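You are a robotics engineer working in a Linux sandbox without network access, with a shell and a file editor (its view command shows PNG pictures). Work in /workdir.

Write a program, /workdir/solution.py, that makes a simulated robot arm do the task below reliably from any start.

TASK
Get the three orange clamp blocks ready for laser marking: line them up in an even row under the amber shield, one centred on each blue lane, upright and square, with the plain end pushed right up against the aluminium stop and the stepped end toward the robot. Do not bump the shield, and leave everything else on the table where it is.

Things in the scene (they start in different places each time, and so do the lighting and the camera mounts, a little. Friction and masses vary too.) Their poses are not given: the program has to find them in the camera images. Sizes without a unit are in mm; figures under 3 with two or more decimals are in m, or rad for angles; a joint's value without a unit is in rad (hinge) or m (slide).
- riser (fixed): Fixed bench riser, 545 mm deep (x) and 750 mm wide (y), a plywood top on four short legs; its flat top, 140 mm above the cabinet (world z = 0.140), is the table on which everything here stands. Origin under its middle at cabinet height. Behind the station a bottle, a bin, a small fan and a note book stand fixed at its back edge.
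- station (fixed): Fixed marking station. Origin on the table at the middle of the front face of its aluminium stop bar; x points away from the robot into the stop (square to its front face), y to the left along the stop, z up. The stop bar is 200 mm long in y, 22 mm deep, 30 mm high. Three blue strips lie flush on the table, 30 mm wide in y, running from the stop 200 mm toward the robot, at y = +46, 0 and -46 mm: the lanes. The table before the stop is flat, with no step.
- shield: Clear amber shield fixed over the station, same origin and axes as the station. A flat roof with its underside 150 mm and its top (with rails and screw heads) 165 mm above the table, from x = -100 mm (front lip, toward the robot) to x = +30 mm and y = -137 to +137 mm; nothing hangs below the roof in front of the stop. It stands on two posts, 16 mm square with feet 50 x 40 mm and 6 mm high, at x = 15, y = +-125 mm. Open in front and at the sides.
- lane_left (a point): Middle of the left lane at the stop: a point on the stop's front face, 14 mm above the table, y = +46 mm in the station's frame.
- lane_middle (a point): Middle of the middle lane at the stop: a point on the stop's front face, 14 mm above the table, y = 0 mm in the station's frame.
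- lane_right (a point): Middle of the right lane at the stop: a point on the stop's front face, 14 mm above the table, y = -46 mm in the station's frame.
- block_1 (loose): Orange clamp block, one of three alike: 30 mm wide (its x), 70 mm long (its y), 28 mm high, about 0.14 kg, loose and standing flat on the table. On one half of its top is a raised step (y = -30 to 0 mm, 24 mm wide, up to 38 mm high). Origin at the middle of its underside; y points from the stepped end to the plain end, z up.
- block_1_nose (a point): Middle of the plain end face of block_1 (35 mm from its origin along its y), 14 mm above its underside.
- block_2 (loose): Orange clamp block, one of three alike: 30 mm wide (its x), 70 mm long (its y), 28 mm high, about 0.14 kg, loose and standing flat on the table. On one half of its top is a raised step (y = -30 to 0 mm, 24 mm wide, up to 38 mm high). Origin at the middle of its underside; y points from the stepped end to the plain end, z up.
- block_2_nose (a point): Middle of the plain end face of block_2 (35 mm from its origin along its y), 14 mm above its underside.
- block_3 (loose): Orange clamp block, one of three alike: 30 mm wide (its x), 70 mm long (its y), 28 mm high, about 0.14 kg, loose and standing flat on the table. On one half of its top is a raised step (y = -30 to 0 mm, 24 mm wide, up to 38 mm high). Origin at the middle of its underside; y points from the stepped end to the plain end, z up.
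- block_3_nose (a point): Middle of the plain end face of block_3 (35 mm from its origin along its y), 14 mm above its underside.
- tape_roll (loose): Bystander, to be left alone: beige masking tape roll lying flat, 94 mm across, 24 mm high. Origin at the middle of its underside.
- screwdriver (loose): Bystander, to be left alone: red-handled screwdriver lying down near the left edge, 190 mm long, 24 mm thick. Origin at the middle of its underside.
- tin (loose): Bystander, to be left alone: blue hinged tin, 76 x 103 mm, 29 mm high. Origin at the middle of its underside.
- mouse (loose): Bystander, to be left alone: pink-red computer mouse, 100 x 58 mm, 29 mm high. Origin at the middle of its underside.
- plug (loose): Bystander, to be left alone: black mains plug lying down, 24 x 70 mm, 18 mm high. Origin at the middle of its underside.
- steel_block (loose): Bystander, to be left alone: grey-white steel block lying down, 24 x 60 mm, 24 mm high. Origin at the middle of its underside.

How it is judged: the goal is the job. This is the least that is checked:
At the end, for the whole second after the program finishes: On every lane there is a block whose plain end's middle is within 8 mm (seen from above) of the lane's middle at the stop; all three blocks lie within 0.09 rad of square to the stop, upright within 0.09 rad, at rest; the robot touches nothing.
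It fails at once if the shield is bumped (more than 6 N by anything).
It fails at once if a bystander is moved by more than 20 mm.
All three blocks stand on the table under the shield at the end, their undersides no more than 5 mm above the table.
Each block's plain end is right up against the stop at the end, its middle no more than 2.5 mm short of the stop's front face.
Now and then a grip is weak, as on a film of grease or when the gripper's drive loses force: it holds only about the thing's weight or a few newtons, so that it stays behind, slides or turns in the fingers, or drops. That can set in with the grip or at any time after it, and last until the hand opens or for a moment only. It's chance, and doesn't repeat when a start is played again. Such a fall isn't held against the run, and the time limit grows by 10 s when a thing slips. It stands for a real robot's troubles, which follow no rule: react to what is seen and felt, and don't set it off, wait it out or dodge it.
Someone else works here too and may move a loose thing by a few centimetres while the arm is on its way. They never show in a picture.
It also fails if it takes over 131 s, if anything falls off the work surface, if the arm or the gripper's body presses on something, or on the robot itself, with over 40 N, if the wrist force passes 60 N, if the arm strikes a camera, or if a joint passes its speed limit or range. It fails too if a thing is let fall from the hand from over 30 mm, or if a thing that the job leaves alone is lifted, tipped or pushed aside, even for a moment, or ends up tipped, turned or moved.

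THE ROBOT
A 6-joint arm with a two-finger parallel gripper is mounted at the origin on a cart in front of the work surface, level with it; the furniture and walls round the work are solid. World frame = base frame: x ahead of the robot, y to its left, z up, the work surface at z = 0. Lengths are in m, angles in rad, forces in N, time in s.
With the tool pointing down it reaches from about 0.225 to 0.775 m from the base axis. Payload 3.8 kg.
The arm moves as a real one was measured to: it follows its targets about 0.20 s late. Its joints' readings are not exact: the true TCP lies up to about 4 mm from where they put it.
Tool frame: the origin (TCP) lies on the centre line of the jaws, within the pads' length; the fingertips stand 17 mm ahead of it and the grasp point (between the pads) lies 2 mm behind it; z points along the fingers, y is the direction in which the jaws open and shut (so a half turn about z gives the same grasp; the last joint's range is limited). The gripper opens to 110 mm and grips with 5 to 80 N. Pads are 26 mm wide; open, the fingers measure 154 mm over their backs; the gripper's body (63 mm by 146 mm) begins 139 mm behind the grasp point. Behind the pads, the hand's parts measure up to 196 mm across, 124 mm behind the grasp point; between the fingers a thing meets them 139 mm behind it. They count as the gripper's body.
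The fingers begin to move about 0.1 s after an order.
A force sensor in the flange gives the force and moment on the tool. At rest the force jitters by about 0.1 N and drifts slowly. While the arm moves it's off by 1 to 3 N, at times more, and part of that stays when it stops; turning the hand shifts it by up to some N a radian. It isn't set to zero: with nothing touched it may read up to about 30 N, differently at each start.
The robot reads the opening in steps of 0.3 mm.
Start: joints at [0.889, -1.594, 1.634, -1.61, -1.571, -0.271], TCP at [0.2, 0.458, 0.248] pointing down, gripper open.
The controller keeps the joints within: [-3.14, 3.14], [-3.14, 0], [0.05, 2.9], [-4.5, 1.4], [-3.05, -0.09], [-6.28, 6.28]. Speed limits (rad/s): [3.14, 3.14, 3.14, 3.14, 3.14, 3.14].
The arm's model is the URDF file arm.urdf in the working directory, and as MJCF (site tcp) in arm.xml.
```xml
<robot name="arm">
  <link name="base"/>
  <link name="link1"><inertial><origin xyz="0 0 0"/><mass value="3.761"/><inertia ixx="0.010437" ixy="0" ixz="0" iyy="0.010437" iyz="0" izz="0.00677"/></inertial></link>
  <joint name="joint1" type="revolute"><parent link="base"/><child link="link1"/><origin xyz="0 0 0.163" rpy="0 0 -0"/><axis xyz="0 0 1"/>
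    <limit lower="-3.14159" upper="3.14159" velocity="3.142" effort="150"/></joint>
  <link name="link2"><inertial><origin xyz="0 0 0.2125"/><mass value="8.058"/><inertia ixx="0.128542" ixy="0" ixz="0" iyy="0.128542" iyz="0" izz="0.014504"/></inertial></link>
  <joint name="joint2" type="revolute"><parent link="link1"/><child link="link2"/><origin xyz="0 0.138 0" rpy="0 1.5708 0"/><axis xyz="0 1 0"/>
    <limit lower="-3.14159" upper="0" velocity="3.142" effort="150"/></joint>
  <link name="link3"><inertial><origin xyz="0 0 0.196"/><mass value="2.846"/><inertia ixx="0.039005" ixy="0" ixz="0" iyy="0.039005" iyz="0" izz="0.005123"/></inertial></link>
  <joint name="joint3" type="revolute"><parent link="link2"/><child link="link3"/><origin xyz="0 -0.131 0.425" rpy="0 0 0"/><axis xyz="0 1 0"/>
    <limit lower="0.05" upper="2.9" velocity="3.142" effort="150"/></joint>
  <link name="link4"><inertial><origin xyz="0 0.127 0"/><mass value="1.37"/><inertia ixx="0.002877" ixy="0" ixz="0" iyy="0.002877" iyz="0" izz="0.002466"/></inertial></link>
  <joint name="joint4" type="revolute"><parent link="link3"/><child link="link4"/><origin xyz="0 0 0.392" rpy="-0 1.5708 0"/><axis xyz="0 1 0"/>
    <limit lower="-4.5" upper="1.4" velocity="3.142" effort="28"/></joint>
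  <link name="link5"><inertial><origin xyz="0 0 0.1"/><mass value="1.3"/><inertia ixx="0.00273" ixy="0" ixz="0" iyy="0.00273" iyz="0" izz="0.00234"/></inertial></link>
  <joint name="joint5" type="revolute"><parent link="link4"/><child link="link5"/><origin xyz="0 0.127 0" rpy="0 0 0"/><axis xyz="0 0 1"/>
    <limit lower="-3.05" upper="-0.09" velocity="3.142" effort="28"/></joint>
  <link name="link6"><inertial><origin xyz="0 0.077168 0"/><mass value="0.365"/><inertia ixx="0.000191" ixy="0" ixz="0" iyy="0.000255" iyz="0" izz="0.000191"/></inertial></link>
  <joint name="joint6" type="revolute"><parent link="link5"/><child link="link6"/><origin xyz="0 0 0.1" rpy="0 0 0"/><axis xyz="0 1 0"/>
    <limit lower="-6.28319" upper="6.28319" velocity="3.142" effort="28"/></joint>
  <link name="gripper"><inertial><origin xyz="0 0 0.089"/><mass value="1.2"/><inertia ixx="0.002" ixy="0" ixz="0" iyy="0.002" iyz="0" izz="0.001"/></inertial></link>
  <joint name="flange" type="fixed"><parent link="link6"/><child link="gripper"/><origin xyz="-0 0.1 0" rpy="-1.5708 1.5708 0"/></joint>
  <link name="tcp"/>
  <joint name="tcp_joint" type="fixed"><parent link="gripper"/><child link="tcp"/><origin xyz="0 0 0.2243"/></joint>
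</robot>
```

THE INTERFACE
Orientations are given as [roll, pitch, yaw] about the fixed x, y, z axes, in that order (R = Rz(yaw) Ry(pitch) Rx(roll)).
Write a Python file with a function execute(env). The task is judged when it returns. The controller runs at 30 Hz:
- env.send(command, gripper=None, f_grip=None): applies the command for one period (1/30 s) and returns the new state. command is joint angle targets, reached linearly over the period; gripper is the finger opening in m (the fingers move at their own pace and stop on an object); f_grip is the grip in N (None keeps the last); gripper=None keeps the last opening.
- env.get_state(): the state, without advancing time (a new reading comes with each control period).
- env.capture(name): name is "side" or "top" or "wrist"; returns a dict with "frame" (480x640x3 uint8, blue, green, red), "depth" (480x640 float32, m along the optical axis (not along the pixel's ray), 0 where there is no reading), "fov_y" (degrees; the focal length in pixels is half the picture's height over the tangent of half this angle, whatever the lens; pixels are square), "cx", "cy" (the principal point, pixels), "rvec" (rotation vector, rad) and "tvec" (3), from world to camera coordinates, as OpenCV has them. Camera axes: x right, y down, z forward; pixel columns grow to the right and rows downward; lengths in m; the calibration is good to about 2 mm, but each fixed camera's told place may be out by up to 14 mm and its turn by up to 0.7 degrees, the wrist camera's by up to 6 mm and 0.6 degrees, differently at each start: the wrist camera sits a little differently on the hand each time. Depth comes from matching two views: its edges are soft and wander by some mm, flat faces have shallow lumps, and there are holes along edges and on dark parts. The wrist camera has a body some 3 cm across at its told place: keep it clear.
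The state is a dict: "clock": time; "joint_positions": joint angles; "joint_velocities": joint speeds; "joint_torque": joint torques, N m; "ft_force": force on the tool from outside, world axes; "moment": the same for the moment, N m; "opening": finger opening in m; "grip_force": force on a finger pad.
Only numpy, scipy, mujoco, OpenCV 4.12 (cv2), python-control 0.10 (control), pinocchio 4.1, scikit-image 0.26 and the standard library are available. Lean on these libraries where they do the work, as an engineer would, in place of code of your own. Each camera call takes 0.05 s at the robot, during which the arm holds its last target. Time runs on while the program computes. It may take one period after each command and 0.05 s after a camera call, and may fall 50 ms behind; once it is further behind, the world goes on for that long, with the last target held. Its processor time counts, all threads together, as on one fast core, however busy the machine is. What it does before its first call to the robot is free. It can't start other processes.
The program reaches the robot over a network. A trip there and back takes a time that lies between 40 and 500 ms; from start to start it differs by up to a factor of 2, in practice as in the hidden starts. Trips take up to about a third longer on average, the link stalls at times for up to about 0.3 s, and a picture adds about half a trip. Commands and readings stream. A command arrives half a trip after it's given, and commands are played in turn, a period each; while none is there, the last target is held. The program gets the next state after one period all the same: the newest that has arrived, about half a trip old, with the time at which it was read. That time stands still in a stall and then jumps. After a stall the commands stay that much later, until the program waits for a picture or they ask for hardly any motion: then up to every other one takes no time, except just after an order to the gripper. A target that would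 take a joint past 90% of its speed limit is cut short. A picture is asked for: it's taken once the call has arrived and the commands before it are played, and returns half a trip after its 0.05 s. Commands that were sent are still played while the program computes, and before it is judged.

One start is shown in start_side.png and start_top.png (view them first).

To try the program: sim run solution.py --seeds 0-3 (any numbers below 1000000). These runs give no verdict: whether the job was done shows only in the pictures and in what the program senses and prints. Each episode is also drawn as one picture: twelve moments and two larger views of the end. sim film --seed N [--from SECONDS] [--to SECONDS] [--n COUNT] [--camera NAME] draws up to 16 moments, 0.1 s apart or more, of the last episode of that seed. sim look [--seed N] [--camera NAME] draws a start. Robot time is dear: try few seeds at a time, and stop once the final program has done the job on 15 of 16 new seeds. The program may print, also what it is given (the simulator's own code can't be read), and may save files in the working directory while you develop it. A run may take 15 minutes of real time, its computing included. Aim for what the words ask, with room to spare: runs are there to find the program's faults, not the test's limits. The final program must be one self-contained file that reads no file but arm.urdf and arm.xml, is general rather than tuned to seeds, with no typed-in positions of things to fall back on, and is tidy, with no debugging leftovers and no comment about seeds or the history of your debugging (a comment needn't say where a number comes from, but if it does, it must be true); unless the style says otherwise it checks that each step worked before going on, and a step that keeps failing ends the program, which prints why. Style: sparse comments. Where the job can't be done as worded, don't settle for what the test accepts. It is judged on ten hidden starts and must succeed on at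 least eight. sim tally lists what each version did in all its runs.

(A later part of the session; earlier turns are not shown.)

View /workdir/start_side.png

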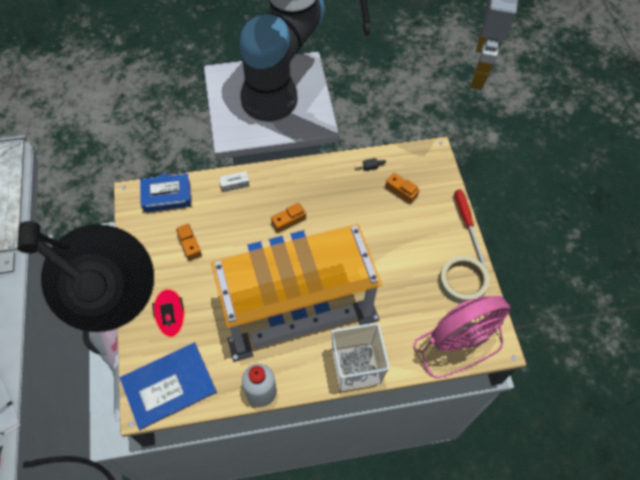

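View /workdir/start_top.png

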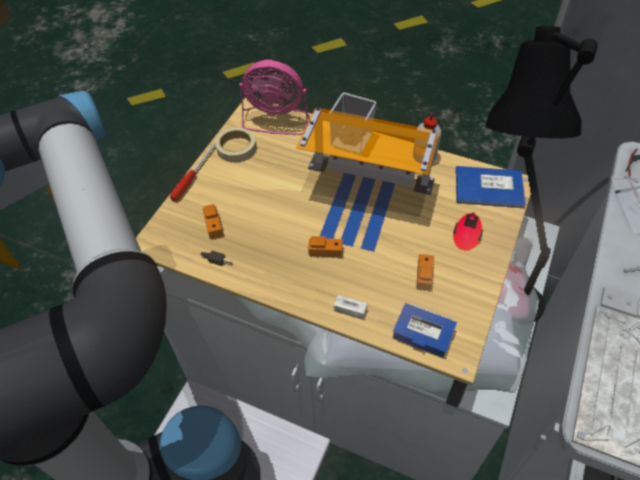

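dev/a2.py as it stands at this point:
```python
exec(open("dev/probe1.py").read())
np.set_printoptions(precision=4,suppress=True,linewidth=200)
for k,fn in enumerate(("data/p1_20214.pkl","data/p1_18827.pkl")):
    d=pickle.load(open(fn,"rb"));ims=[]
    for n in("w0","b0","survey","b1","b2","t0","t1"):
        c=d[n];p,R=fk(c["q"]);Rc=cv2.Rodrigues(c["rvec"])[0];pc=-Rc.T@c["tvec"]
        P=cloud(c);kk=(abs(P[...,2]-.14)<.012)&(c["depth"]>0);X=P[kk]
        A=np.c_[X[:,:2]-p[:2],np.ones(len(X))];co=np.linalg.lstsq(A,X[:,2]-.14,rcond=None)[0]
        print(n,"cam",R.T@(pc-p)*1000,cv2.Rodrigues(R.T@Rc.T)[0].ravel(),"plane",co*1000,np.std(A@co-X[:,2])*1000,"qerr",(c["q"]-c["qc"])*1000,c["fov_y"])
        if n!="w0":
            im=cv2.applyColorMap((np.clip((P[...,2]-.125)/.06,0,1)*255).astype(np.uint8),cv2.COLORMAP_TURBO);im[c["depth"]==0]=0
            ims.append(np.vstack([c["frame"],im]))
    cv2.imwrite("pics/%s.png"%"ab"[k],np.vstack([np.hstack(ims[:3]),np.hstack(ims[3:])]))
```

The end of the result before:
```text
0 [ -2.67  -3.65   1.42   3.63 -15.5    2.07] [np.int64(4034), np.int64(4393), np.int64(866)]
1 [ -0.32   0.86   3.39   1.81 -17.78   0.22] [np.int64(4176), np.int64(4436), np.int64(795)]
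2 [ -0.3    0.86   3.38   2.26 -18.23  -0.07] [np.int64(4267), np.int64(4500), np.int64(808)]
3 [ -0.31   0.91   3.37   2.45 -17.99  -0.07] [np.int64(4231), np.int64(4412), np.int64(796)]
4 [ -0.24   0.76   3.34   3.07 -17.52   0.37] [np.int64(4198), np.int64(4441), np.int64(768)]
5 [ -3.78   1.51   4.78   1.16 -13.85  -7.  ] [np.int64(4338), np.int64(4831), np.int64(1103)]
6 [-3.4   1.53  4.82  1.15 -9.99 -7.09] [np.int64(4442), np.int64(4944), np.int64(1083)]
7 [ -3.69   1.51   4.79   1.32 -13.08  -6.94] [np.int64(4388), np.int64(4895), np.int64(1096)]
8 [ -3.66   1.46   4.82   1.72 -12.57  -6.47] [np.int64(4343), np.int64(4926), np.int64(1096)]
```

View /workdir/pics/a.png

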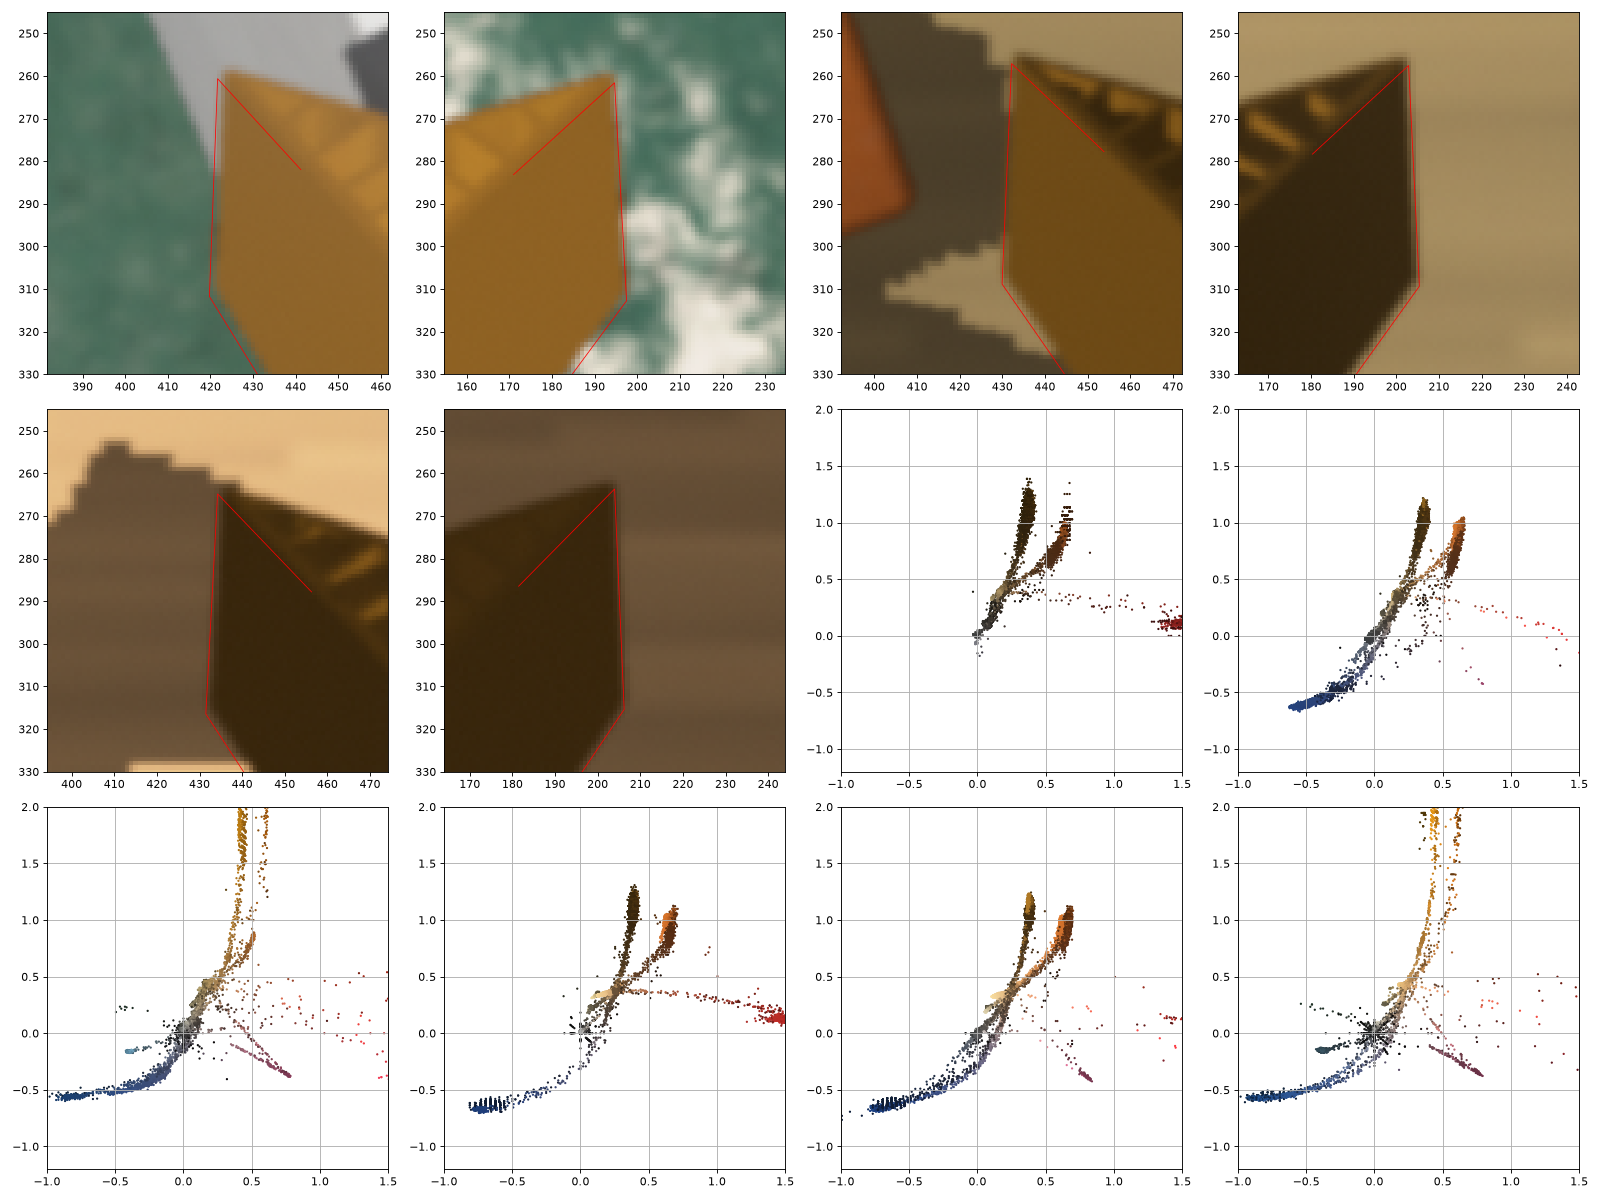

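```bash
cd /workdir; cat > solution.py <<'E'
"""Line up three clamp blocks against the stop under the shield.

Each block is picked from above and set down on its lane in front of the shield, then taken
by its stepped end with the hand leaning back and slid up to the stop. The light grip slips
before the contact force can grow large.

Heights are measured from the table top. A flat pose is (x, y, heading); a block heads toward
its plain end. A hand pose is (x, y, z, heading, lean) of the point between the fingertips.
"""
from collections import namedtuple

import cv2
import mujoco
import numpy as np
from scipy import ndimage
from scipy.interpolate import CubicSpline
from scipy.optimize import least_squares
from scipy.spatial import cKDTree
from scipy.spatial.transform import Rotation
from skimage.measure import find_contours

RATE = 30
TIME_LIMIT = 131.0
TABLE_Z = 0.140
TIP = 0.017
LANES = {"left": 0.046, "middle": 0.0, "right": -0.046}
LANE_LENGTH, LANE_WIDTH = 0.200, 0.030
LENGTH, WIDTH = 0.070, 0.030
# Boxes are (centre, half size).
BLOCK = [((0, 0, 0.014), (0.035, 0.015, 0.014)), ((-0.015, 0, 0.019), (0.015, 0.012, 0.019))]
ROOF = ((-0.035, 0, 0.1575), (0.065, 0.137, 0.0075))
POSTS = [((0.015, y, 0.075), (0.008, 0.008, 0.075)) for y in (-0.125, 0.125)]

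WIDE = 0.110
HOVER = 0.058
CARRY_GRIP, SEAT_GRIP = 15.0, 8.0
SEAT_LEAN = np.pi / 4
BUMP_FORCE, TOUCH_FORCE = 12.0, 3.5
MAX_GAP, MAX_OFFSET, MAX_SKEW = 0.0015, 0.003, 0.04
MAX_TRIES = 7

Grasp = namedtuple("Grasp", "along height turn lean width opening")


class Failure(Exception):
    """The job cannot go on."""


class Retry(Exception):
    """A step did not work out and may be tried again."""


# ---------------------------------------------------------------- geometry

def wrap(angle):
    return (angle + np.pi) % (2 * np.pi) - np.pi


def to_local(flat, points):
    c, s = np.cos(flat[2]), np.sin(flat[2])
    out = np.array(points, float)
    x, y = out[..., 0] - flat[0], out[..., 1] - flat[1]
    out[..., 0], out[..., 1] = c * x + s * y, c * y - s * x
    return out


def to_world(flat, points):
    c, s = np.cos(flat[2]), np.sin(flat[2])
    out = np.array(points, float)
    x, y = out[..., 0].copy(), out[..., 1].copy()
    out[..., 0], out[..., 1] = flat[0] + c * x - s * y, flat[1] + s * x + c * y
    return out


def compose(flat, x, y, heading=0.0):
    return np.array([*to_world(flat, (x, y)), flat[2] + heading])


def relative(flat, other):
    return np.array([*to_local(flat, other[:2]), wrap(other[2] - flat[2])])


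def box_distance(points, centre, half):
    d = np.abs(points - centre) - half
    return np.linalg.norm(np.maximum(d, 0), axis=-1) + np.minimum(d.max(-1), 0)


def solid_distance(flat, boxes, points):
    local = to_local(flat, points)
    return np.min([box_distance(local, *box) for box in boxes], axis=0)


def box_shell(centre, half, step):
    axes = [np.linspace(-h, h, int(np.ceil(2 * h / step)) + 1) for h in half]
    grid = np.stack(np.meshgrid(*axes), -1).reshape(-1, 3)
    return grid[np.isclose(np.abs(grid), half).any(1)] + centre


def matrix(rotation, position):
    T = np.eye(4)
    T[:3, :3], T[:3, 3] = rotation, position
    return T


def apply(T, points):
    return points @ T[:3, :3].T + T[:3, 3]


def tool_matrix(pose):
    R = Rotation.from_euler("xyz", [np.pi, -pose[4], pose[3]]).as_matrix()
    return matrix(R, pose[:3] - TIP * R[:, 2])


def hand_pose(block, grasp, lift=0.0):
    x, y, heading = compose(block, grasp.along, 0, grasp.turn)
    return np.array([x, y, grasp.height + lift, heading, grasp.lean])


def at_height(pose, z):
    return np.array([pose[0], pose[1], z, pose[3], pose[4]])


def hover_pose(pose):
    return at_height(pose, HOVER + 0.013 * abs(np.sin(pose[4])))


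def thin(points, count):
    return points[::max(1, len(points) // count)]


def voxels(points, size):
    cells = np.floor(points / size).astype(np.int64)
    return points[np.unique(cells @ [1 << 40, 1 << 20, 1], return_index=True)[1]]


def grow(mask, pixels):
    return cv2.dilate(mask.astype(np.uint8), np.ones((2 * pixels + 1,) * 2, np.uint8)) > 0


def clusters(points, cell):
    """Split points into groups that hang together seen from above, largest first."""
    if not len(points):
        return []
    index = ((points[:, :2] - points[:, :2].min(0)) / cell).astype(int)
    grid = np.zeros(index.max(0) + 1, int)
    np.add.at(grid, tuple(index.T), 1)
    labels, count = ndimage.label(grid > 0.15 * np.median(grid[grid > 0]))
    label = labels[tuple(index.T)]
    return sorted((points[label == i + 1] for i in range(count)), key=len, reverse=True)


def rectangle(points):
    """Centre, heading of the long side, length and width of the points' footprint."""
    centre, size, angle = cv2.minAreaRect(np.float32(points[:, :2] * 1000))
    heading = np.radians(angle) + (np.pi / 2 if size[1] > size[0] else 0)
    return np.array(centre) / 1000, heading, max(size) / 1000, min(size) / 1000


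# ---------------------------------------------------------------- vision

def camera_matrix(shot):
    return np.linalg.inv(matrix(cv2.Rodrigues(np.asarray(shot["rvec"], float))[0], shot["tvec"]))


def pixel_rays(shot, rows, columns):
    focal = shot["depth"].shape[0] / 2 / np.tan(np.radians(shot["fov_y"]) / 2)
    return np.stack([(columns - shot["cx"]) / focal, (rows - shot["cy"]) / focal,
                     np.ones(np.shape(rows))], -1)


def camera_points(shot):
    return pixel_rays(shot, *np.indices(shot["depth"].shape)) * shot["depth"][..., None]


def calibrate_mount(shot, told, opening):
    """The wrist camera's pose on the tool, from the flat faces of the open fingers."""
    near = (shot["depth"] > 0) & (shot["depth"] < 0.235)
    solid = cv2.morphologyEx(near.astype(np.uint8), cv2.MORPH_CLOSE, np.ones((3, 3)))
    points = apply(told, thin(camera_points(shot)[near & ~grow(solid == 0, 3)], 12000))
    side, root = -0.013, -0.106

    def correction(w):
        return matrix(Rotation.from_rotvec(w[3:]).as_matrix(), w[:3])

    def residuals(w, faces):
        inner, flank, end = (apply(correction(w), face) for face in faces)
        return np.r_[np.abs(inner[:, 1]) - opening / 2, flank[:, 0] - side, end[:, 2] - root]

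    w = np.zeros(6)
    for gate in (0.009, 0.005, 0.003, 0.002):
        x, y, z = apply(correction(w), points).T
        out = np.abs(y) - opening / 2
        shaft = (z > root + 0.006 + gate) & (z < -0.005)
        faces = [points[shaft & (abs(out) < gate) & (abs(x) < 0.012 - gate)],
                 points[shaft & (abs(x - side) < gate) & (out > gate + 0.002) & (out < 0.028)],
                 points[(abs(z - root) < gate) & (abs(x + 0.002) < 0.008) & (abs(out - 0.006) < 0.003)]]
        w = least_squares(residuals, w, args=(faces,), loss="soft_l1", f_scale=0.0005, max_nfev=8).x
    if min(map(len, faces)) < 50 or np.linalg.norm(w[:3]) > 0.015:
        raise Failure("the wrist camera could not be calibrated on the fingers")
    return correction(w) @ told


class View:
    """A picture, levelled on the table top by turning it about the pivot."""

    def __init__(self, shot, pose, pivot=None):
        self.shot = shot
        self.valid = shot["depth"] > 0
        local = camera_points(shot)
        sample = apply(pose, local[::5, ::5][self.valid[::5, ::5]])
        sample = sample[abs(sample[:, 2] - TABLE_Z) < 0.04]
        if len(sample) < 300:
            raise Failure("the table is not in the picture")
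        pivot = sample.mean(0) if pivot is None else pivot
        design = np.c_[sample[:, :2] - pivot[:2], np.ones(len(sample))]
        plane = np.array([0, 0, np.median(sample[:, 2])])
        for gate in (0.010, 0.006, 0.004, 0.003):
            flat = abs(design @ plane - sample[:, 2]) < gate
            plane = np.linalg.lstsq(design[flat], sample[flat, 2], rcond=None)[0]
        self.table_z = plane[2]
        level = Rotation.from_rotvec([-plane[1], plane[0], 0]).as_matrix()
        self.pose = matrix(level, pivot - level @ pivot - [0, 0, self.table_z]) @ pose
        self.points = apply(self.pose, local)
        self.height = np.where(self.valid, self.points[..., 2], -1)
        self.hidden = grow(self.height > 0.046, 6)

        b, g, r = cv2.split(cv2.GaussianBlur(shot["frame"].astype(np.float32) + 2, (0, 0), 0.7))
        redness = np.log(r / g)
        wood = np.percentile(redness[::3, ::3][abs(self.height[::3, ::3]) < 0.004], 90)
        self.orange = np.minimum(redness - wood - 0.14, np.log(g / b) - 0.7 * redness)
        self.blue = b - 1.35 * r

    def shift(self, offset):
        self.pose[:2, 3] += offset
        self.points[..., :2] += offset

    def outline(self, score, skip):
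        """Rays through the edge of score > 0, scaled to a unit drop."""
        lines = [line for line in find_contours(score, 0) if len(line) > 15]
        pixels = np.vstack(lines or [np.zeros((0, 2))])
        pixels = pixels[~skip[tuple(np.round(pixels).astype(int).T)]]
        rays = pixel_rays(self.shot, *pixels.T) @ self.pose[:3, :3].T
        rays = rays[rays[:, 2] < -0.1]
        return rays / -rays[:, 2:]

    def cut(self, rays, height):
        eye = self.pose[:3, 3]
        return eye[:2] + rays[..., :2] * (eye[2] - height)

    def visible(self, points):
        local = apply(np.linalg.inv(self.pose), points)
        corner, next_to_it = pixel_rays(self.shot, np.arange(2), np.arange(2))[:, :2]
        columns, rows = ((local[:, :2] / local[:, 2:] - corner) / (next_to_it - corner)).astype(int).T
        inside = (rows >= 0) & (rows < self.hidden.shape[0]) & (columns >= 0) & (columns < self.hidden.shape[1])
        inside[inside] = ~self.hidden[rows[inside], columns[inside]]
        return inside

    def find_shield(self):
        """The station's rough pose, from the roof."""
        for group in clusters(self.points[abs(self.height - 0.157) < 0.014], 0.008)[:8]:
            centre, heading, length, width = rectangle(group)
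            if abs(length - 0.274) < 0.04 and abs(width - 0.130) < 0.04:
                heading = wrap(2 * heading + np.pi) / 2
                return compose([*centre, heading], -ROOF[0][0], 0)
        return None

    def find_lanes(self, guess, search=0.0):
        """The station's pose, from the edges of the blue strips."""
        edge = self.cut(self.outline(self.blue, self.hidden | grow(self.orange > 0, 4)), 0)
        edge = thin(edge[box_distance(to_local(guess, edge), (-0.1, 0), (0.1, 0.061)) < 0.01 + search], 600)
        if len(edge) < 100:
            return None

        def residuals(flat):
            local = to_local(flat, edge)
            return np.min([box_distance(local, (-LANE_LENGTH / 2, y), (LANE_LENGTH / 2, LANE_WIDTH / 2))
                           for y in LANES.values()], axis=0)

        shifts = np.arange(-search, search + 0.001, 0.004)
        starts = [compose(guess, 0, y) for y in shifts]
        flat = min(starts, key=lambda s: np.minimum(abs(residuals(s)), 0.008).sum())
        for scale in (0.004, 0.0007):
            flat = least_squares(residuals, flat, loss="cauchy", f_scale=scale, x_scale=[1, 1, 10]).x
        return flat if np.mean(abs(residuals(flat)) < 0.002) > 0.7 else None

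    def find_blocks(self, tolerance):
        """Poses of the upright blocks in the picture, each with the share of it in view."""
        raised = (self.orange > 0) & ~self.hidden & (self.height > 0.016)
        rays = self.outline(self.orange, self.hidden)
        found = []
        for group in clusters(self.points[raised], 0.004)[:6]:
            centre, heading, length, width = rectangle(group)
            if not (0.025 < length < 0.095 and 0.012 < width < 0.055):
                continue
            close = np.min([np.linalg.norm(self.cut(rays, z)[:, None] - thin(group, 60)[:, :2], axis=-1).min(1)
                            for z in (0, 0.015, 0.03)], axis=0) < 0.010
            if close.sum() < 20:
                continue
            turns = (0, np.pi) if length > 0.05 else np.arange(4) * np.pi / 2
            fits = [self.fit_block([*centre, heading + turn], thin(group, 120), thin(rays[close], 100), tolerance)
                    for turn in turns]
            flat, _, inliers = min(fits, key=lambda fit: fit[1])
            if inliers > 0.75:
                top = box_shell((0, 0, 0.03), (0.032, 0.013, 0), 0.008)
                found.append((flat, self.visible(to_world(flat, top)).mean()))
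        return found

    def fit_block(self, start, surface, rays, tolerance):
        """Fit the block's shape to depth points and to the rays that graze its silhouette."""
        slices = [self.cut(rays, np.linspace(low, high, count)[:, None, None])
                  for low, high, count in ((0.0005, 0.0275, 10), (0.028, 0.0375, 4))]

        def residuals(flat):
            graze = np.min([box_distance(to_local(flat, cuts), centre[:2], half[:2]).min(0)
                            for cuts, (centre, half) in zip(slices, BLOCK)], axis=0)
            return np.r_[graze, 0.6 * solid_distance(flat, BLOCK, surface)]

        fit = least_squares(residuals, start, loss="soft_l1", f_scale=tolerance / 3,
                            x_scale=[1, 1, 30], ftol=1e-3, gtol=None, max_nfev=15)
        return fit.x, fit.cost, np.mean(abs(fit.fun) < tolerance)

    def clutter(self):
        """Points on things that stand above the table, without blocks and smeared depth edges."""
        depth = self.shot["depth"]
        kernel = np.ones((3, 3), np.uint8)
        jump = cv2.dilate(depth, kernel) - cv2.erode(np.where(self.valid, depth, 9), kernel)
        keep = (self.height > 0.012) & (jump < 0.015 * depth) & ~grow(self.orange > 0, 5)
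        return keep


# ---------------------------------------------------------------- arm

class Arm:
    def __init__(self, env):
        self.model = mujoco.MjModel.from_xml_path("arm.xml")
        self.data = mujoco.MjData(self.model)
        self.env = env
        self.state = env.get_state()
        self.q = np.array(self.state["joint_positions"], float)
        self.force_zero = np.array(self.state["ft_force"], float)
        self.table_z = TABLE_Z
        self.opening, self.grip = WIDE, CARRY_GRIP

    def forward(self, q):
        self.data.qpos[:] = q
        mujoco.mj_kinematics(self.model, self.data)
        return matrix(self.data.site_xmat[0].reshape(3, 3), self.data.site_xpos[0] - [0, 0, self.table_z])

    def pose(self):
        T = self.forward(self.q)
        heading = np.arctan2(T[0, 1], -T[1, 1])
        rough = self.q[0] - self.q[5] - np.pi
        return np.array([*apply(T, np.array([0, 0, TIP])), rough + wrap(heading - rough),
                         np.arctan2(T[2, 0], -T[2, 2])])

    def inverse(self, q, T):
        jacobian = np.zeros((6, 6))
        for _ in range(15):
            now = self.forward(q)
            error = np.r_[T[:3, 3] - now[:3, 3], cv2.Rodrigues(T[:3, :3] @ now[:3, :3].T)[0].ravel()]
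            if abs(error).max() < 2e-5:
                low, high = self.model.jnt_range.T
                return q if np.all((q > low + 0.05) & (q < high - 0.05)) else None
            mujoco.mj_comPos(self.model, self.data)
            mujoco.mj_jacSite(self.model, self.data, jacobian[:3], jacobian[3:], 0)
            q = q + np.clip(np.linalg.solve(jacobian, error), -0.4, 0.4)
        return None

    def plan(self, waypoints, start=None):
        """Straight legs through the waypoints as (poses, joints) pairs; None if out of reach."""
        pose, q = (self.pose(), self.q) if start is None else (start[0][-1], start[1][-1])
        legs = []
        for goal in waypoints:
            goal = np.array(goal)
            turn = wrap(goal[3] - pose[3])
            if abs(q[5] - turn) > 5.3 and abs(turn) > 0.8:
                turn -= 2 * np.pi * np.sign(turn)
            goal[3] = pose[3] + turn
            span = np.linalg.norm(goal[:3] - pose[:3]) + 0.08 * abs(goal[3:] - pose[3:]).sum()
            poses = np.linspace(pose, goal, int(span / 0.012) + 4)
            joints = [q]
            for step in poses[1:]:
                q = self.inverse(q, tool_matrix(step))
                if q is None:
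                    return None
                joints.append(q)
            legs.append((poses, np.array(joints)))
            pose = goal
        return legs

    def spheres(self, q):
        """Centres of spheres that cover the wrist and the end of the forearm."""
        self.forward(q)
        elbow, wrist1, wrist2, wrist3, flange = self.data.xpos[3:8] - [0, 0, self.table_z]
        return np.array([(elbow + 2 * wrist1) / 3, wrist1, (wrist1 + wrist2) / 2, wrist2,
                         (wrist2 + wrist3) / 2, wrist3, (wrist3 + flange) / 2])

    def send(self, q):
        self.q = q
        self.state = self.env.send(q, gripper=self.opening, f_grip=self.grip)
        self.force_zero += 0.04 * self.force()

    def force(self):
        """The recent change in force; the sensor's offset wanders."""
        return self.state["ft_force"] - self.force_zero

    def hold(self, seconds):
        for _ in range(round(seconds * RATE)):
            self.send(self.q)

    def run(self, legs, speed=0.25, spin=1.3, held=None, guard=True):
        for poses, joints in legs:
            change = poses[-1] - poses[0]
            distance = np.linalg.norm(change[:3])
            travel = abs(np.diff(joints, axis=0)).max() * (len(joints) - 1)
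            duration = max(distance / speed, abs(change[3]) / spin, travel / 1.35,
                           np.sqrt(distance / (0.6 * speed)), np.sqrt(travel / 1.2), 0.15)
            phase = np.linspace(0, 1, int(duration * RATE) + 2)[1:]
            path = CubicSpline(np.linspace(0, 1, len(joints)), joints)
            for q in path((1 - np.cos(np.pi * phase)) / 2):
                self.send(q)
                if guard and np.linalg.norm(self.force()) > BUMP_FORCE:
                    self.back_off()
                    raise Retry("the hand met something")
                if held and self.state["opening"] < held.width - 0.008:
                    self.back_off()
                    raise Retry("the block slipped out of the fingers")

    def back_off(self):
        """Return to where the arm last reported itself."""
        goal = np.array(self.state["joint_positions"])
        for q in np.linspace(self.q, goal, int(abs(goal - self.q).max() * RATE / 1.2) + 4)[1:]:
            self.send(q)
        self.hold(0.3)

    def move(self, *waypoints, **options):
        legs = self.plan(waypoints)
        if legs is None:
            raise Failure("a pose is out of the arm's reach")
        self.run(legs, **options)

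    def close(self, grasp, grip):
        self.hold(0.15)
        self.opening, self.grip = 0.0, grip
        readings = []
        for _ in range(2 * RATE):
            self.send(self.q)
            readings.append(self.state["opening"])
            if abs(np.array(readings[-4:]) - grasp.width).max() < 0.002 and len(readings) >= 4:
                return
        raise Retry(f"the fingers closed to {readings[-1] * 1000:.0f} mm")

    def release(self, opening):
        self.hold(0.2)
        self.opening = opening
        self.hold(0.35)

    def press(self, goal, speed):
        """Creep toward the goal until something pushes back; says whether it did."""
        poses, joints = self.plan([goal])[0]
        direction = poses[-1, :3] - poses[0, :3]
        steps = int(np.linalg.norm(direction) / speed * RATE)
        direction /= np.linalg.norm(direction)
        zero, felt = self.force_zero.copy(), 0
        for q in [*np.linspace(joints[0], joints[-1], steps)] + [joints[-1]] * (RATE * 2 // 3):
            self.send(q)
            felt = felt + 1 if (zero - self.state["ft_force"]) @ direction > TOUCH_FORCE else 0
            if felt >= 3:
                return True
        return False


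def hand_points(opening):
    """Points on the hand's outline in the tool frame."""
    depth = np.r_[np.arange(0, 0.045, 0.005), np.arange(0.045, 0.16, 0.012)]
    thickness = np.minimum(0.002 + 0.42 * depth, 0.043)
    fingers = [(x, side * (opening / 2 + share * t), TIP - d) for d, t in zip(depth, thickness)
               for x in (-0.013, 0, 0.013) for side in (-1, 1) for share in (0, 1)]
    body = box_shell((0, 0, -0.183), (0.0315, 0.073, 0.042), 0.016)
    camera = box_shell((-0.067, 0, -0.205), (0.018, 0.018, 0.018), 0.018)
    return np.vstack([fingers, body, camera])


# ---------------------------------------------------------------- job

def pick_grasps():
    """Grasps from above, best first; the later ones keep the hand's bulk off the shield."""
    for turns, width, opening in (((0, np.pi), WIDTH, 0.064), ((np.pi / 2, -np.pi / 2), LENGTH, 0.096)):
        for lean in (0, 0.3, -0.3, 0.55):
            for turn in turns:
                along = -0.002 if width == WIDTH else 0.0
                yield Grasp(along, 0.008 + 0.013 * abs(np.sin(lean)), turn, lean, width, opening)


def seat_grasps():
    """Leaning grasps on the stepped end, best first; the later ones fit between neighbours."""
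    for reach, opening in ((0.012, 0.048), (0.011, 0.037), (0.006, 0.036)):
        yield Grasp(reach - LENGTH / 2, 0.016, 0, SEAT_LEAN, WIDTH, opening)


class Job:
    def __init__(self, env):
        self.env = env
        self.arm = Arm(env)
        self.station = self.mount = None
        self.blocks = []
        self.clutter = self.nearby = np.zeros((0, 3))

    def say(self, text):
        print(f"{self.arm.state['clock']:6.1f} s  {text}")

    # ---- seeing

    def survey(self):
        shots = [self.env.capture(name) for name in ("top", "side")]
        views = [View(shot, camera_matrix(shot)) for shot in shots]
        roofs = [view.find_shield() for view in views]
        if roofs[0] is None:
            raise Failure("the shield was not found")
        lanes = views[0].find_lanes(roofs[0], search=0.016)
        self.station = roofs[0] if lanes is None else lanes
        seen_at = [self.station, roofs[1]]
        start = self.arm.q
        self.read_fixed_views(views[:1], start)

        tool = self.arm.forward(self.arm.q)
        tool[2, 3] += self.arm.table_z
        shot = self.env.capture("wrist")
        self.told = np.linalg.inv(tool) @ camera_matrix(shot)
        self.mount = calibrate_mount(shot, self.told, WIDE)

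        x, y, heading = compose(self.station, -0.235, 0)
        self.travel(np.array([x, y, 0.11, heading, 0]), WIDE)
        view = self.wrist_view()
        self.station = view.find_lanes(self.station, search=0.036)
        if self.station is None:
            raise Failure("the lanes were not found")
        usable = [(fixed, flat) for fixed, flat in zip(views, seen_at) if flat is not None]
        for fixed, flat in usable:
            fixed.shift(compose(self.station, -0.1, 0)[:2] - compose(flat, -0.1, 0)[:2])
        self.fixed_poses = {name: fixed.pose for name, fixed, flat in zip(("top", "side"), views, seen_at)
                            if flat is not None}
        self.read_fixed_views([fixed for fixed, _ in usable], start)
        for fixed, _ in usable:
            for flat, share in fixed.find_blocks(0.005):
                if share > 0.6 and all(np.linalg.norm(flat[:2] - b[:2]) > 0.03 for b in self.blocks):
                    self.blocks.append(flat)
        if len(self.blocks) != 3:
            raise Failure(f"{len(self.blocks)} blocks were found instead of 3")
        self.track(view)

    def read_fixed_views(self, views, q):
        points = voxels(np.vstack([view.points[view.clutter()] for view in views]), 0.006)
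        x, y, z = to_local(self.station, points).T
        on_bench = (x > -0.45) & (x < 0.1) & (abs(y) < 0.65)
        shield = solid_distance(self.station, [ROOF], points) < 0.03
        tool = self.arm.forward(q)
        robot = np.vstack([self.arm.spheres(q), apply(tool, hand_points(WIDE))])
        clear_of_robot = cKDTree(robot).query(points, distance_upper_bound=0.1)[0] > 0.1
        self.clutter = points[on_bench & ~shield & clear_of_robot & (np.hypot(*points[:, :2].T) > 0.3)]
        self.index_obstacles()

    def index_obstacles(self):
        points = np.vstack([self.clutter, self.nearby])
        self.low, self.tall = cKDTree(points[points[:, 2] < 0.046]), cKDTree(points[points[:, 2] >= 0.046])

    def wrist_view(self):
        self.arm.hold(0.27)
        shot = self.env.capture("wrist")
        tool = camera_matrix(shot) @ np.linalg.inv(self.told)
        view = View(shot, tool @ self.mount, tool[:3, 3])
        self.arm.table_z = view.table_z
        self.nearby = voxels(view.points[view.clutter() & ~view.hidden], 0.005)
        self.index_obstacles()
        return view

    def track(self, view):
        """Update the blocks in view; returns the share seen of each."""
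        shares = {}
        for flat, share in view.find_blocks(0.002):
            distances = [np.linalg.norm(flat[:2] - block[:2]) for block in self.blocks]
            index = int(np.argmin(distances))
            if share > 0.45 and share > shares.get(index, 0):
                self.blocks[index], shares[index] = flat, share
        return shares

    def look_at_lanes(self, y):
        """Look under the shield along the line y; returns the share seen of each block."""
        x, y, heading = compose(self.station, -0.140, y)
        self.travel(hover_pose([x, y, 0, heading, SEAT_LEAN]), WIDE)
        view = self.wrist_view()
        station = view.find_lanes(self.station)
        if station is None:
            raise Retry("the lanes are not in view")
        self.station = station
        return self.track(view)

    # ---- planning

    def is_clear(self, legs, opening, target=None, held=None, margin=0.005):
        """Whether the hand, and a held block, keep away from everything but the target block."""
        if legs is None:
            return False
        shape = hand_points(opening)
        if held:
            block = to_local((held.along, 0, held.turn), box_shell((0, 0, 0.016), (0.035, 0.015, 0.016), 0.011))
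            grip = tool_matrix(np.array([0, 0, held.height, 0, held.lean]))
            shape = np.vstack([shape, apply(np.linalg.inv(grip), block)])
        for poses, joints in legs:
            points = np.vstack([apply(self.arm.forward(q), shape) for q in joints[1:]])
            links = np.vstack([self.arm.spheres(q) for q in joints[1:]])
            low = points[points[:, 2] < 0.055]
            others = [block for i, block in enumerate(self.blocks) if i != target]
            if (solid_distance(self.station, [ROOF] + POSTS, points).min() < 0.012
                    or solid_distance(self.station, [ROOF], links).min() < 0.075
                    or any((solid_distance(block, BLOCK, low) < margin).any() for block in others)
                    or self.low.query(low, distance_upper_bound=0.01)[0].min(initial=1) < margin
                    or self.tall.query(points, distance_upper_bound=0.02)[0].min() < 0.015
                    or self.tall.query(links, distance_upper_bound=0.08)[0].min() < 0.075):
                return False
        return True

    def detours(self, start, goal):
        """Lists of waypoints from start to goal, the direct one first."""
        yield [goal]
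        for back in (0.03, 0.06, 0.1):
            step = np.r_[to_world((0, 0, self.station[2]), (-back, 0)), 0, 0, 0]
            yield [goal + step, goal]
            yield [start + step, goal]
            yield [start + step, goal + step, goal]
        hub = compose(self.station, -0.23, 0)[:2]
        yield [np.r_[hub, start[2:]], np.r_[hub, goal[2:]], goal]

    def route(self, goal, opening):
        for waypoints in self.detours(self.arm.pose(), goal):
            legs = self.arm.plan(waypoints)
            if self.is_clear(legs, opening):
                return legs
        return None

    def travel(self, goal, opening):
        legs = self.route(goal, opening)
        if legs is None:
            raise Failure("there is no clear way for the hand")
        self.arm.opening = opening
        self.arm.run(legs)

    def fits(self, index, flat, grasp):
        """Whether the open hand can come down on the block if it lies at flat."""
        pose = hand_pose(flat, grasp)
        legs = self.arm.plan([hover_pose(pose), pose])
        return legs is not None and self.is_clear(legs[1:], grasp.opening, index)

    def choose_pick(self, index, lane):
        """A grasp, and where to set the block down: on its lane, or else clear of the shield."""
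        block = self.blocks[index]
        x, y, heading = relative(self.station, block)
        for grasp in pick_grasps():
            if not self.fits(index, block, grasp):
                continue
            spots = [(back, lane, 0) for back in (-0.152, -0.168, -0.184)] if grasp.width == WIDTH else []
            spots += [(min(x - 0.03, back), y, heading) for back in (-0.21, -0.24)]
            for spot in spots:
                spot = compose(self.station, *spot)
                if self.fits(index, spot, grasp) and all(
                        np.linalg.norm(spot[:2] - other[:2]) > 0.06
                        for i, other in enumerate(self.blocks) if i != index):
                    return grasp, spot
        return None

    def plan_carry(self, index, grasp, spot, descent):
        """The lowest clear way, so that a block that slips has no height to fall from."""
        for lift in (0.010, 0.050):
            start, goal = hand_pose(self.blocks[index], grasp, lift), hand_pose(spot, grasp, lift)
            for waypoints in self.detours(start, goal):
                legs = self.arm.plan([start] + waypoints, descent[-1])
                if legs and self.is_clear(legs[1:], grasp.width, index, grasp, margin=0.008):
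                    return legs
        raise Retry("there is no clear way to carry the block")

    def plan_seat(self, index, lane):
        block = self.blocks[index]
        x, y, heading = relative(self.station, block)
        for grasp in seat_grasps():
            pose = hand_pose(block, grasp)
            approach = self.arm.plan([hand_pose(compose(block, -0.018, 0), grasp, 0.018), pose]
                                     if x > -0.11 else [hover_pose(pose), pose]
                                     if abs(heading) > 0.06 or abs(y - lane) > 0.005 else [pose])
            if not self.is_clear(approach, grasp.opening, index, margin=0.0015):
                continue
            goal = (-LENGTH / 2 - 0.005, lane, 0)
            ways = [[goal]] if x < -0.06 else []
            for back in (min(x, -0.045), -0.125):
                ways.append([(min(x, back), y, heading), (min(x, back), lane, 0), goal])
            for way in ways:
                slide = self.arm.plan([hand_pose(compose(self.station, *flat), grasp, 0.001) for flat in way],
                                      approach[-1])
                if self.is_clear(slide, grasp.width, index, grasp, margin=0.001):
                    return grasp, approach, slide
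        return None

    # ---- doing

    def stage(self, index, lane):
        """Pick the block from above and set it down in front of the shield."""
        arm = self.arm
        for _ in range(4):
            choice = self.choose_pick(index, lane)
            if choice is None:
                raise Retry("there is no room to pick the block")
            grasp, spot = choice
            self.travel(hover_pose(hand_pose(self.blocks[index], grasp)), grasp.opening)
            share = self.track(self.wrist_view()).get(index, 0)
            if not share:
                self.search(index)
                continue
            pose = hand_pose(self.blocks[index], grasp)
            error = pose - arm.pose()
            if (share > 0.8 and np.hypot(*error[:2]) < 0.010 and abs(wrap(error[3])) < 0.15
                    and self.fits(index, self.blocks[index], grasp)):
                break
        else:
            raise Retry("the hand could not be lined up over the block")

        descent = arm.plan([pose])
        carry = self.plan_carry(index, grasp, spot, descent)
        try:
            arm.run(descent, speed=0.1)
            arm.close(grasp, CARRY_GRIP)
            arm.run(carry, speed=0.14, held=grasp)
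            arm.grip = SEAT_GRIP
            arm.move(hand_pose(spot, grasp, 0.0005), speed=0.05, guard=False)
            self.blocks[index] = spot
        finally:
            arm.release(grasp.opening)
            arm.move(hover_pose(arm.pose()), guard=False)

    def search(self, index):
        """Look for a block from higher up."""
        self.travel(at_height(self.arm.pose(), 0.14), WIDE)
        if index not in self.track(self.wrist_view()):
            raise Retry("the block is not to be seen standing upright")

    def seat(self, index, lane):
        """Take the block by its stepped end and slide it up to the stop."""
        arm = self.arm
        plan = self.plan_seat(index, lane)
        if plan is None:
            raise Retry("there is no room to slide the block to the stop")
        grasp, approach, slide = plan
        home = compose(self.station, -LENGTH / 2, lane)
        arm.opening = grasp.opening
        try:
            arm.run(approach, speed=0.1)
            arm.close(grasp, SEAT_GRIP)
            arm.run(slide, speed=0.09, held=grasp)
            self.blocks[index] = home
            touched = arm.press(hand_pose(compose(home, 0.004, 0), grasp), 0.012)
        finally:
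            arm.release(0.036)
            pose = arm.pose()
            x, y, heading = compose(pose[[0, 1, 3]], -0.052, 0)
            arm.move(hover_pose([x, y, 0, heading, pose[4]]), speed=0.15, guard=False)
        if not touched:
            self.say("the stop was not felt")

    def errors(self, index, lane):
        """Gap to the stop, offset from the lane and skew of a block."""
        x, y, skew = relative(self.station, compose(self.blocks[index], LENGTH / 2, 0))
        return -x, y - lane, skew

    def is_seated(self, index, lane):
        gap, offset, skew = self.errors(index, lane)
        return gap < MAX_GAP and abs(offset) < MAX_OFFSET and abs(skew) < MAX_SKEW

    def is_lined_up(self, index, lane):
        gap, offset, skew = self.errors(index, lane)
        return gap < 0.05 or gap < 0.16 and abs(offset) < 0.025 and abs(skew) < 0.3

    def place(self, index, name):
        lane = LANES[name]
        for _ in range(MAX_TRIES):
            try:
                if not self.is_lined_up(index, lane):
                    self.stage(index, lane)
                    if not self.is_lined_up(index, lane):
                        continue
                if index not in self.look_at_lanes(lane):
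                    self.search(index)
                    continue
                if self.is_lined_up(index, lane):
                    self.seat(index, lane)
                    seen = self.look_at_lanes(0)
                    gap, offset, skew = self.errors(index, lane)
                    self.say(f"{name} lane: gap {gap * 1000:.1f} mm, offset {offset * 1000:.1f} mm, "
                             f"skew {skew:.3f} rad")
                    if index in seen and self.is_seated(index, lane):
                        return seen
            except Retry as reason:
                self.say(f"{name} lane: {reason}")
        raise Failure(f"the block for the {name} lane could not be placed in {MAX_TRIES} tries")

    def run(self):
        self.survey()
        spots = [relative(self.station, block) for block in self.blocks]
        names = dict(zip(sorted(range(3), key=lambda i: -spots[i][1]), LANES))
        order = sorted(names, key=lambda i: np.hypot(spots[i][0] + 0.1, spots[i][1]))
        for index in order:
            seen = self.place(index, names[index])
        for _ in range(3):
            astray = [i for i in order if i not in seen or not self.is_seated(i, LANES[names[i]])]
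            if not astray:
                return self.say("all three blocks are against the stop")
            seen = self.place(astray[0], names[astray[0]])
        raise Failure("the blocks do not stay in place")


def execute(env):
    job = Job(env)
    try:
        job.run()
    except (Failure, Retry) as reason:
        job.say(f"stopped: {reason}")
E
cat > dev/off.py <<'E'
import sys,pickle,time;sys.path.insert(0,".")
from solution import *
np.set_printoptions(precision=1,suppress=True,linewidth=200)
class E:
    def get_state(s):return dict(joint_positions=np.zeros(6),ft_force=np.zeros(3))
arm=Arm(E())
for fn in ("data/p1_20214.pkl","data/p1_18827.pkl"):
    d=pickle.load(open(fn,"rb"));print(fn)
    for n in("top","side"):
        t=time.process_time();v=View(d[n],camera_matrix(d[n]));t1=time.process_time();r=v.find_shield();l=v.find_lanes(r,.016);t2=time.process_time();b=v.find_blocks(.005);t3=time.process_time()
        print(n,r*1000,l if l is None else l*1000,[(relative(r,f)*1000,round(s,2)) for f,s in b],round(t1-t,3),round(t2-t1,3),round(t3-t2,3))
        if n=="top":st=l
    tool=arm.forward(d["w0"]["q"]);tool[2,3]+=.14;told=np.linalg.inv(tool)@camera_matrix(d["w0"]);t=time.process_time();mount=calibrate_mount(d["w0"],told,.11);print("cal",time.process_time()-t)
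    for n in("survey","b0","b1","b2","t0","t1"):
        tool=camera_matrix(d[n])@np.linalg.inv(told);t=time.process_time();v=View(d[n],tool@mount,tool[:3,3]);t1=time.process_time()
        l=v.find_lanes(st,.036 if n=="survey" else 0);t2=time.process_time();b=v.find_blocks(.002);t3=time.process_time()
        if n=="survey":st=l
        P=to_local(l if l is not None else st,v.points[v.valid]);k=(abs(P[:,0])<.008)&(abs(P[:,1])<.06)&(P[:,2]>.006)&(P[:,2]<.022)
        print(n,round(v.table_z*1000,1),l if l is None else l*1000,"stop",np.median(P[k,0])*1000 if k.sum() else None,[(relative(st,f)*1000,round(s,2)) for f,s in b],round(t1-t,3),round(t2-t1,3),round(t3-t2,3))
E
OMP_NUM_THREADS=1 OPENBLAS_NUM_THREADS=1 python dev/off.py
```

```text
data/p1_20214.pkl
top [680.4  -2.1  42.6] None [(array([ -226.9,  -267.9, -1501.8]), np.float64(1.0)), (array([-215.1,  227.3, 1878.7]), np.float64(1.0)), (array([-222.6,   11.8, 3029.8]), np.float64(1.0))] 0.027 0.021 0.041
side [690.3  -5.3  20.5] None [(array([-216.6,  222.2, 1918.8]), np.float64(1.0)), (array([ -215.6,  -272.8, -1449.5]), np.float64(0.87)), (array([-217.1,    6.6, 3048.4]), np.float64(1.0))] 0.021 0.005 0.039
cal 0.02245284999999997
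Traceback (most recent call last):
  File "/workdir/dev/off.py", line 16, in <module>
    l=v.find_lanes(st,.036 if n=="survey" else 0);t2=time.process_time();b=v.find_blocks(.002);t3=time.process_time()
  File "/workdir/solution.py", line 270, in find_lanes
    edge = thin(edge[box_distance(to_local(guess, edge), (-0.1, 0), (0.1, 0.061)) < 0.01 + search], 600)
                                  ~~~~~~~~^^^^^^^^^^^^^
  File "/workdir/solution.py", line 60, in to_local
    c, s = np.cos(flat[2]), np.sin(flat[2])
                  ~~~~^^^
TypeError: 'NoneType' object is not subscriptable
```

```bash
cd /workdir; sed -i 's/if n=="top":st=l/if n=="top":st=r/' dev/off.py; OMP_NUM_THREADS=1 OPENBLAS_NUM_THREADS=1 python dev/off.py | sed 's/np.float64//g;s/array//g'
```

```text
data/p1_20214.pkl
top [680.4  -2.1  42.6] None [(([ -226.9,  -267.9, -1501.8]), (1.0)), (([-215.1,  227.3, 1878.7]), (1.0)), (([-222.6,   11.8, 3029.8]), (1.0))] 0.023 0.022 0.042
side [690.3  -5.3  20.5] None [(([-216.6,  222.2, 1918.8]), (1.0)), (([ -215.6,  -272.8, -1449.5]), (0.87)), (([-217.1,    6.6, 3048.4]), (1.0))] 0.022 0.005 0.04
cal 0.022640479999999963
survey 142.3 [681.9   4.6  12. ] stop None [(([-242.7,   21.3, 3048. ]), (1.0))] 0.014 0.026 0.074
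b0 142.2 None stop None [(([-219. ,  222.1, 1926.3]), (1.0))] 0.017 0.002 0.02
b1 142.2 [681.9   4.9  12.3] stop None [(([-242.3,   21.5, 3059.1]), (0.89))] 0.017 0.01 0.016
b2 142.4 None stop None [(([ -217.3,  -272.3, -1459.5]), (0.84))] 0.01 0.003 0.018
t0 141.5 [681.9   5.1  15.1] stop -0.7100426580215253 [(([-241.6,   21.3, 3053.8]), (1.0))] 0.017 0.021 0.022
t1 141.8 [681.9   4.7  13. ] stop -0.34215577677127407 [(([-242.4,   20.9, 3070. ]), (0.89))] 0.011 0.013 0.028
data/p1_18827.pkl
top [ 698.6   34.2 -191.8] None [(([-136. , -284.1,  653.3]), (1.0)), (([-227.3,  181.3, 1635.1]), (1.0)), (([ -225.5,   -95.1, -2780.7]), (1.0))] 0.012 0.023 0.038
side [ 680.6   40.1 -147.2] None [(([-210.7,  191.3, 1642.9]), (1.0)), (([-138.2, -277.5,  611.1]), (1.0)), (([ -218.9,   -84.4, -2857.2]), (1.0))] 0.01 0.006 0.037
cal 0.026803139999999948
survey 142.3 [ 685.1   27.7 -162.4] stop None [(([-217. ,  188.7, 1629.6]), (0.89)), (([ -222.3,   -87.8, -2843.7]), (0.44))] 0.012 0.023 0.079
b0 142.5 [ 685.8   27.1 -162.5] stop None [(([-216.2,  188.2, 1651.5]), (1.0))] 0.01 0.008 0.036
b1 142.1 [ 684.8   27.3 -162.3] stop None [(([ -223.2,   -87.9, -2819.5]), (1.0))] 0.011 0.011 0.037
b2 142.4 None stop None [(([-110.3, -257.1,  675.2]), (0.67)), (([ -224.4,   -88. , -2815. ]), (0.18))] 0.012 0.003 0.06
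t0 141.8 [ 684.9   26.5 -166.9] stop -1.0068872054302922 [(([ -221.9,   -87.6, -2861.5]), (1.0))] 0.011 0.021 0.09
t1 141.9 [ 685.    27.1 -161.9] stop -0.8573514338598042 [(([ -222.5,   -88.7, -2806.5]), (0.78))] 0.012 0.018 0.028
```

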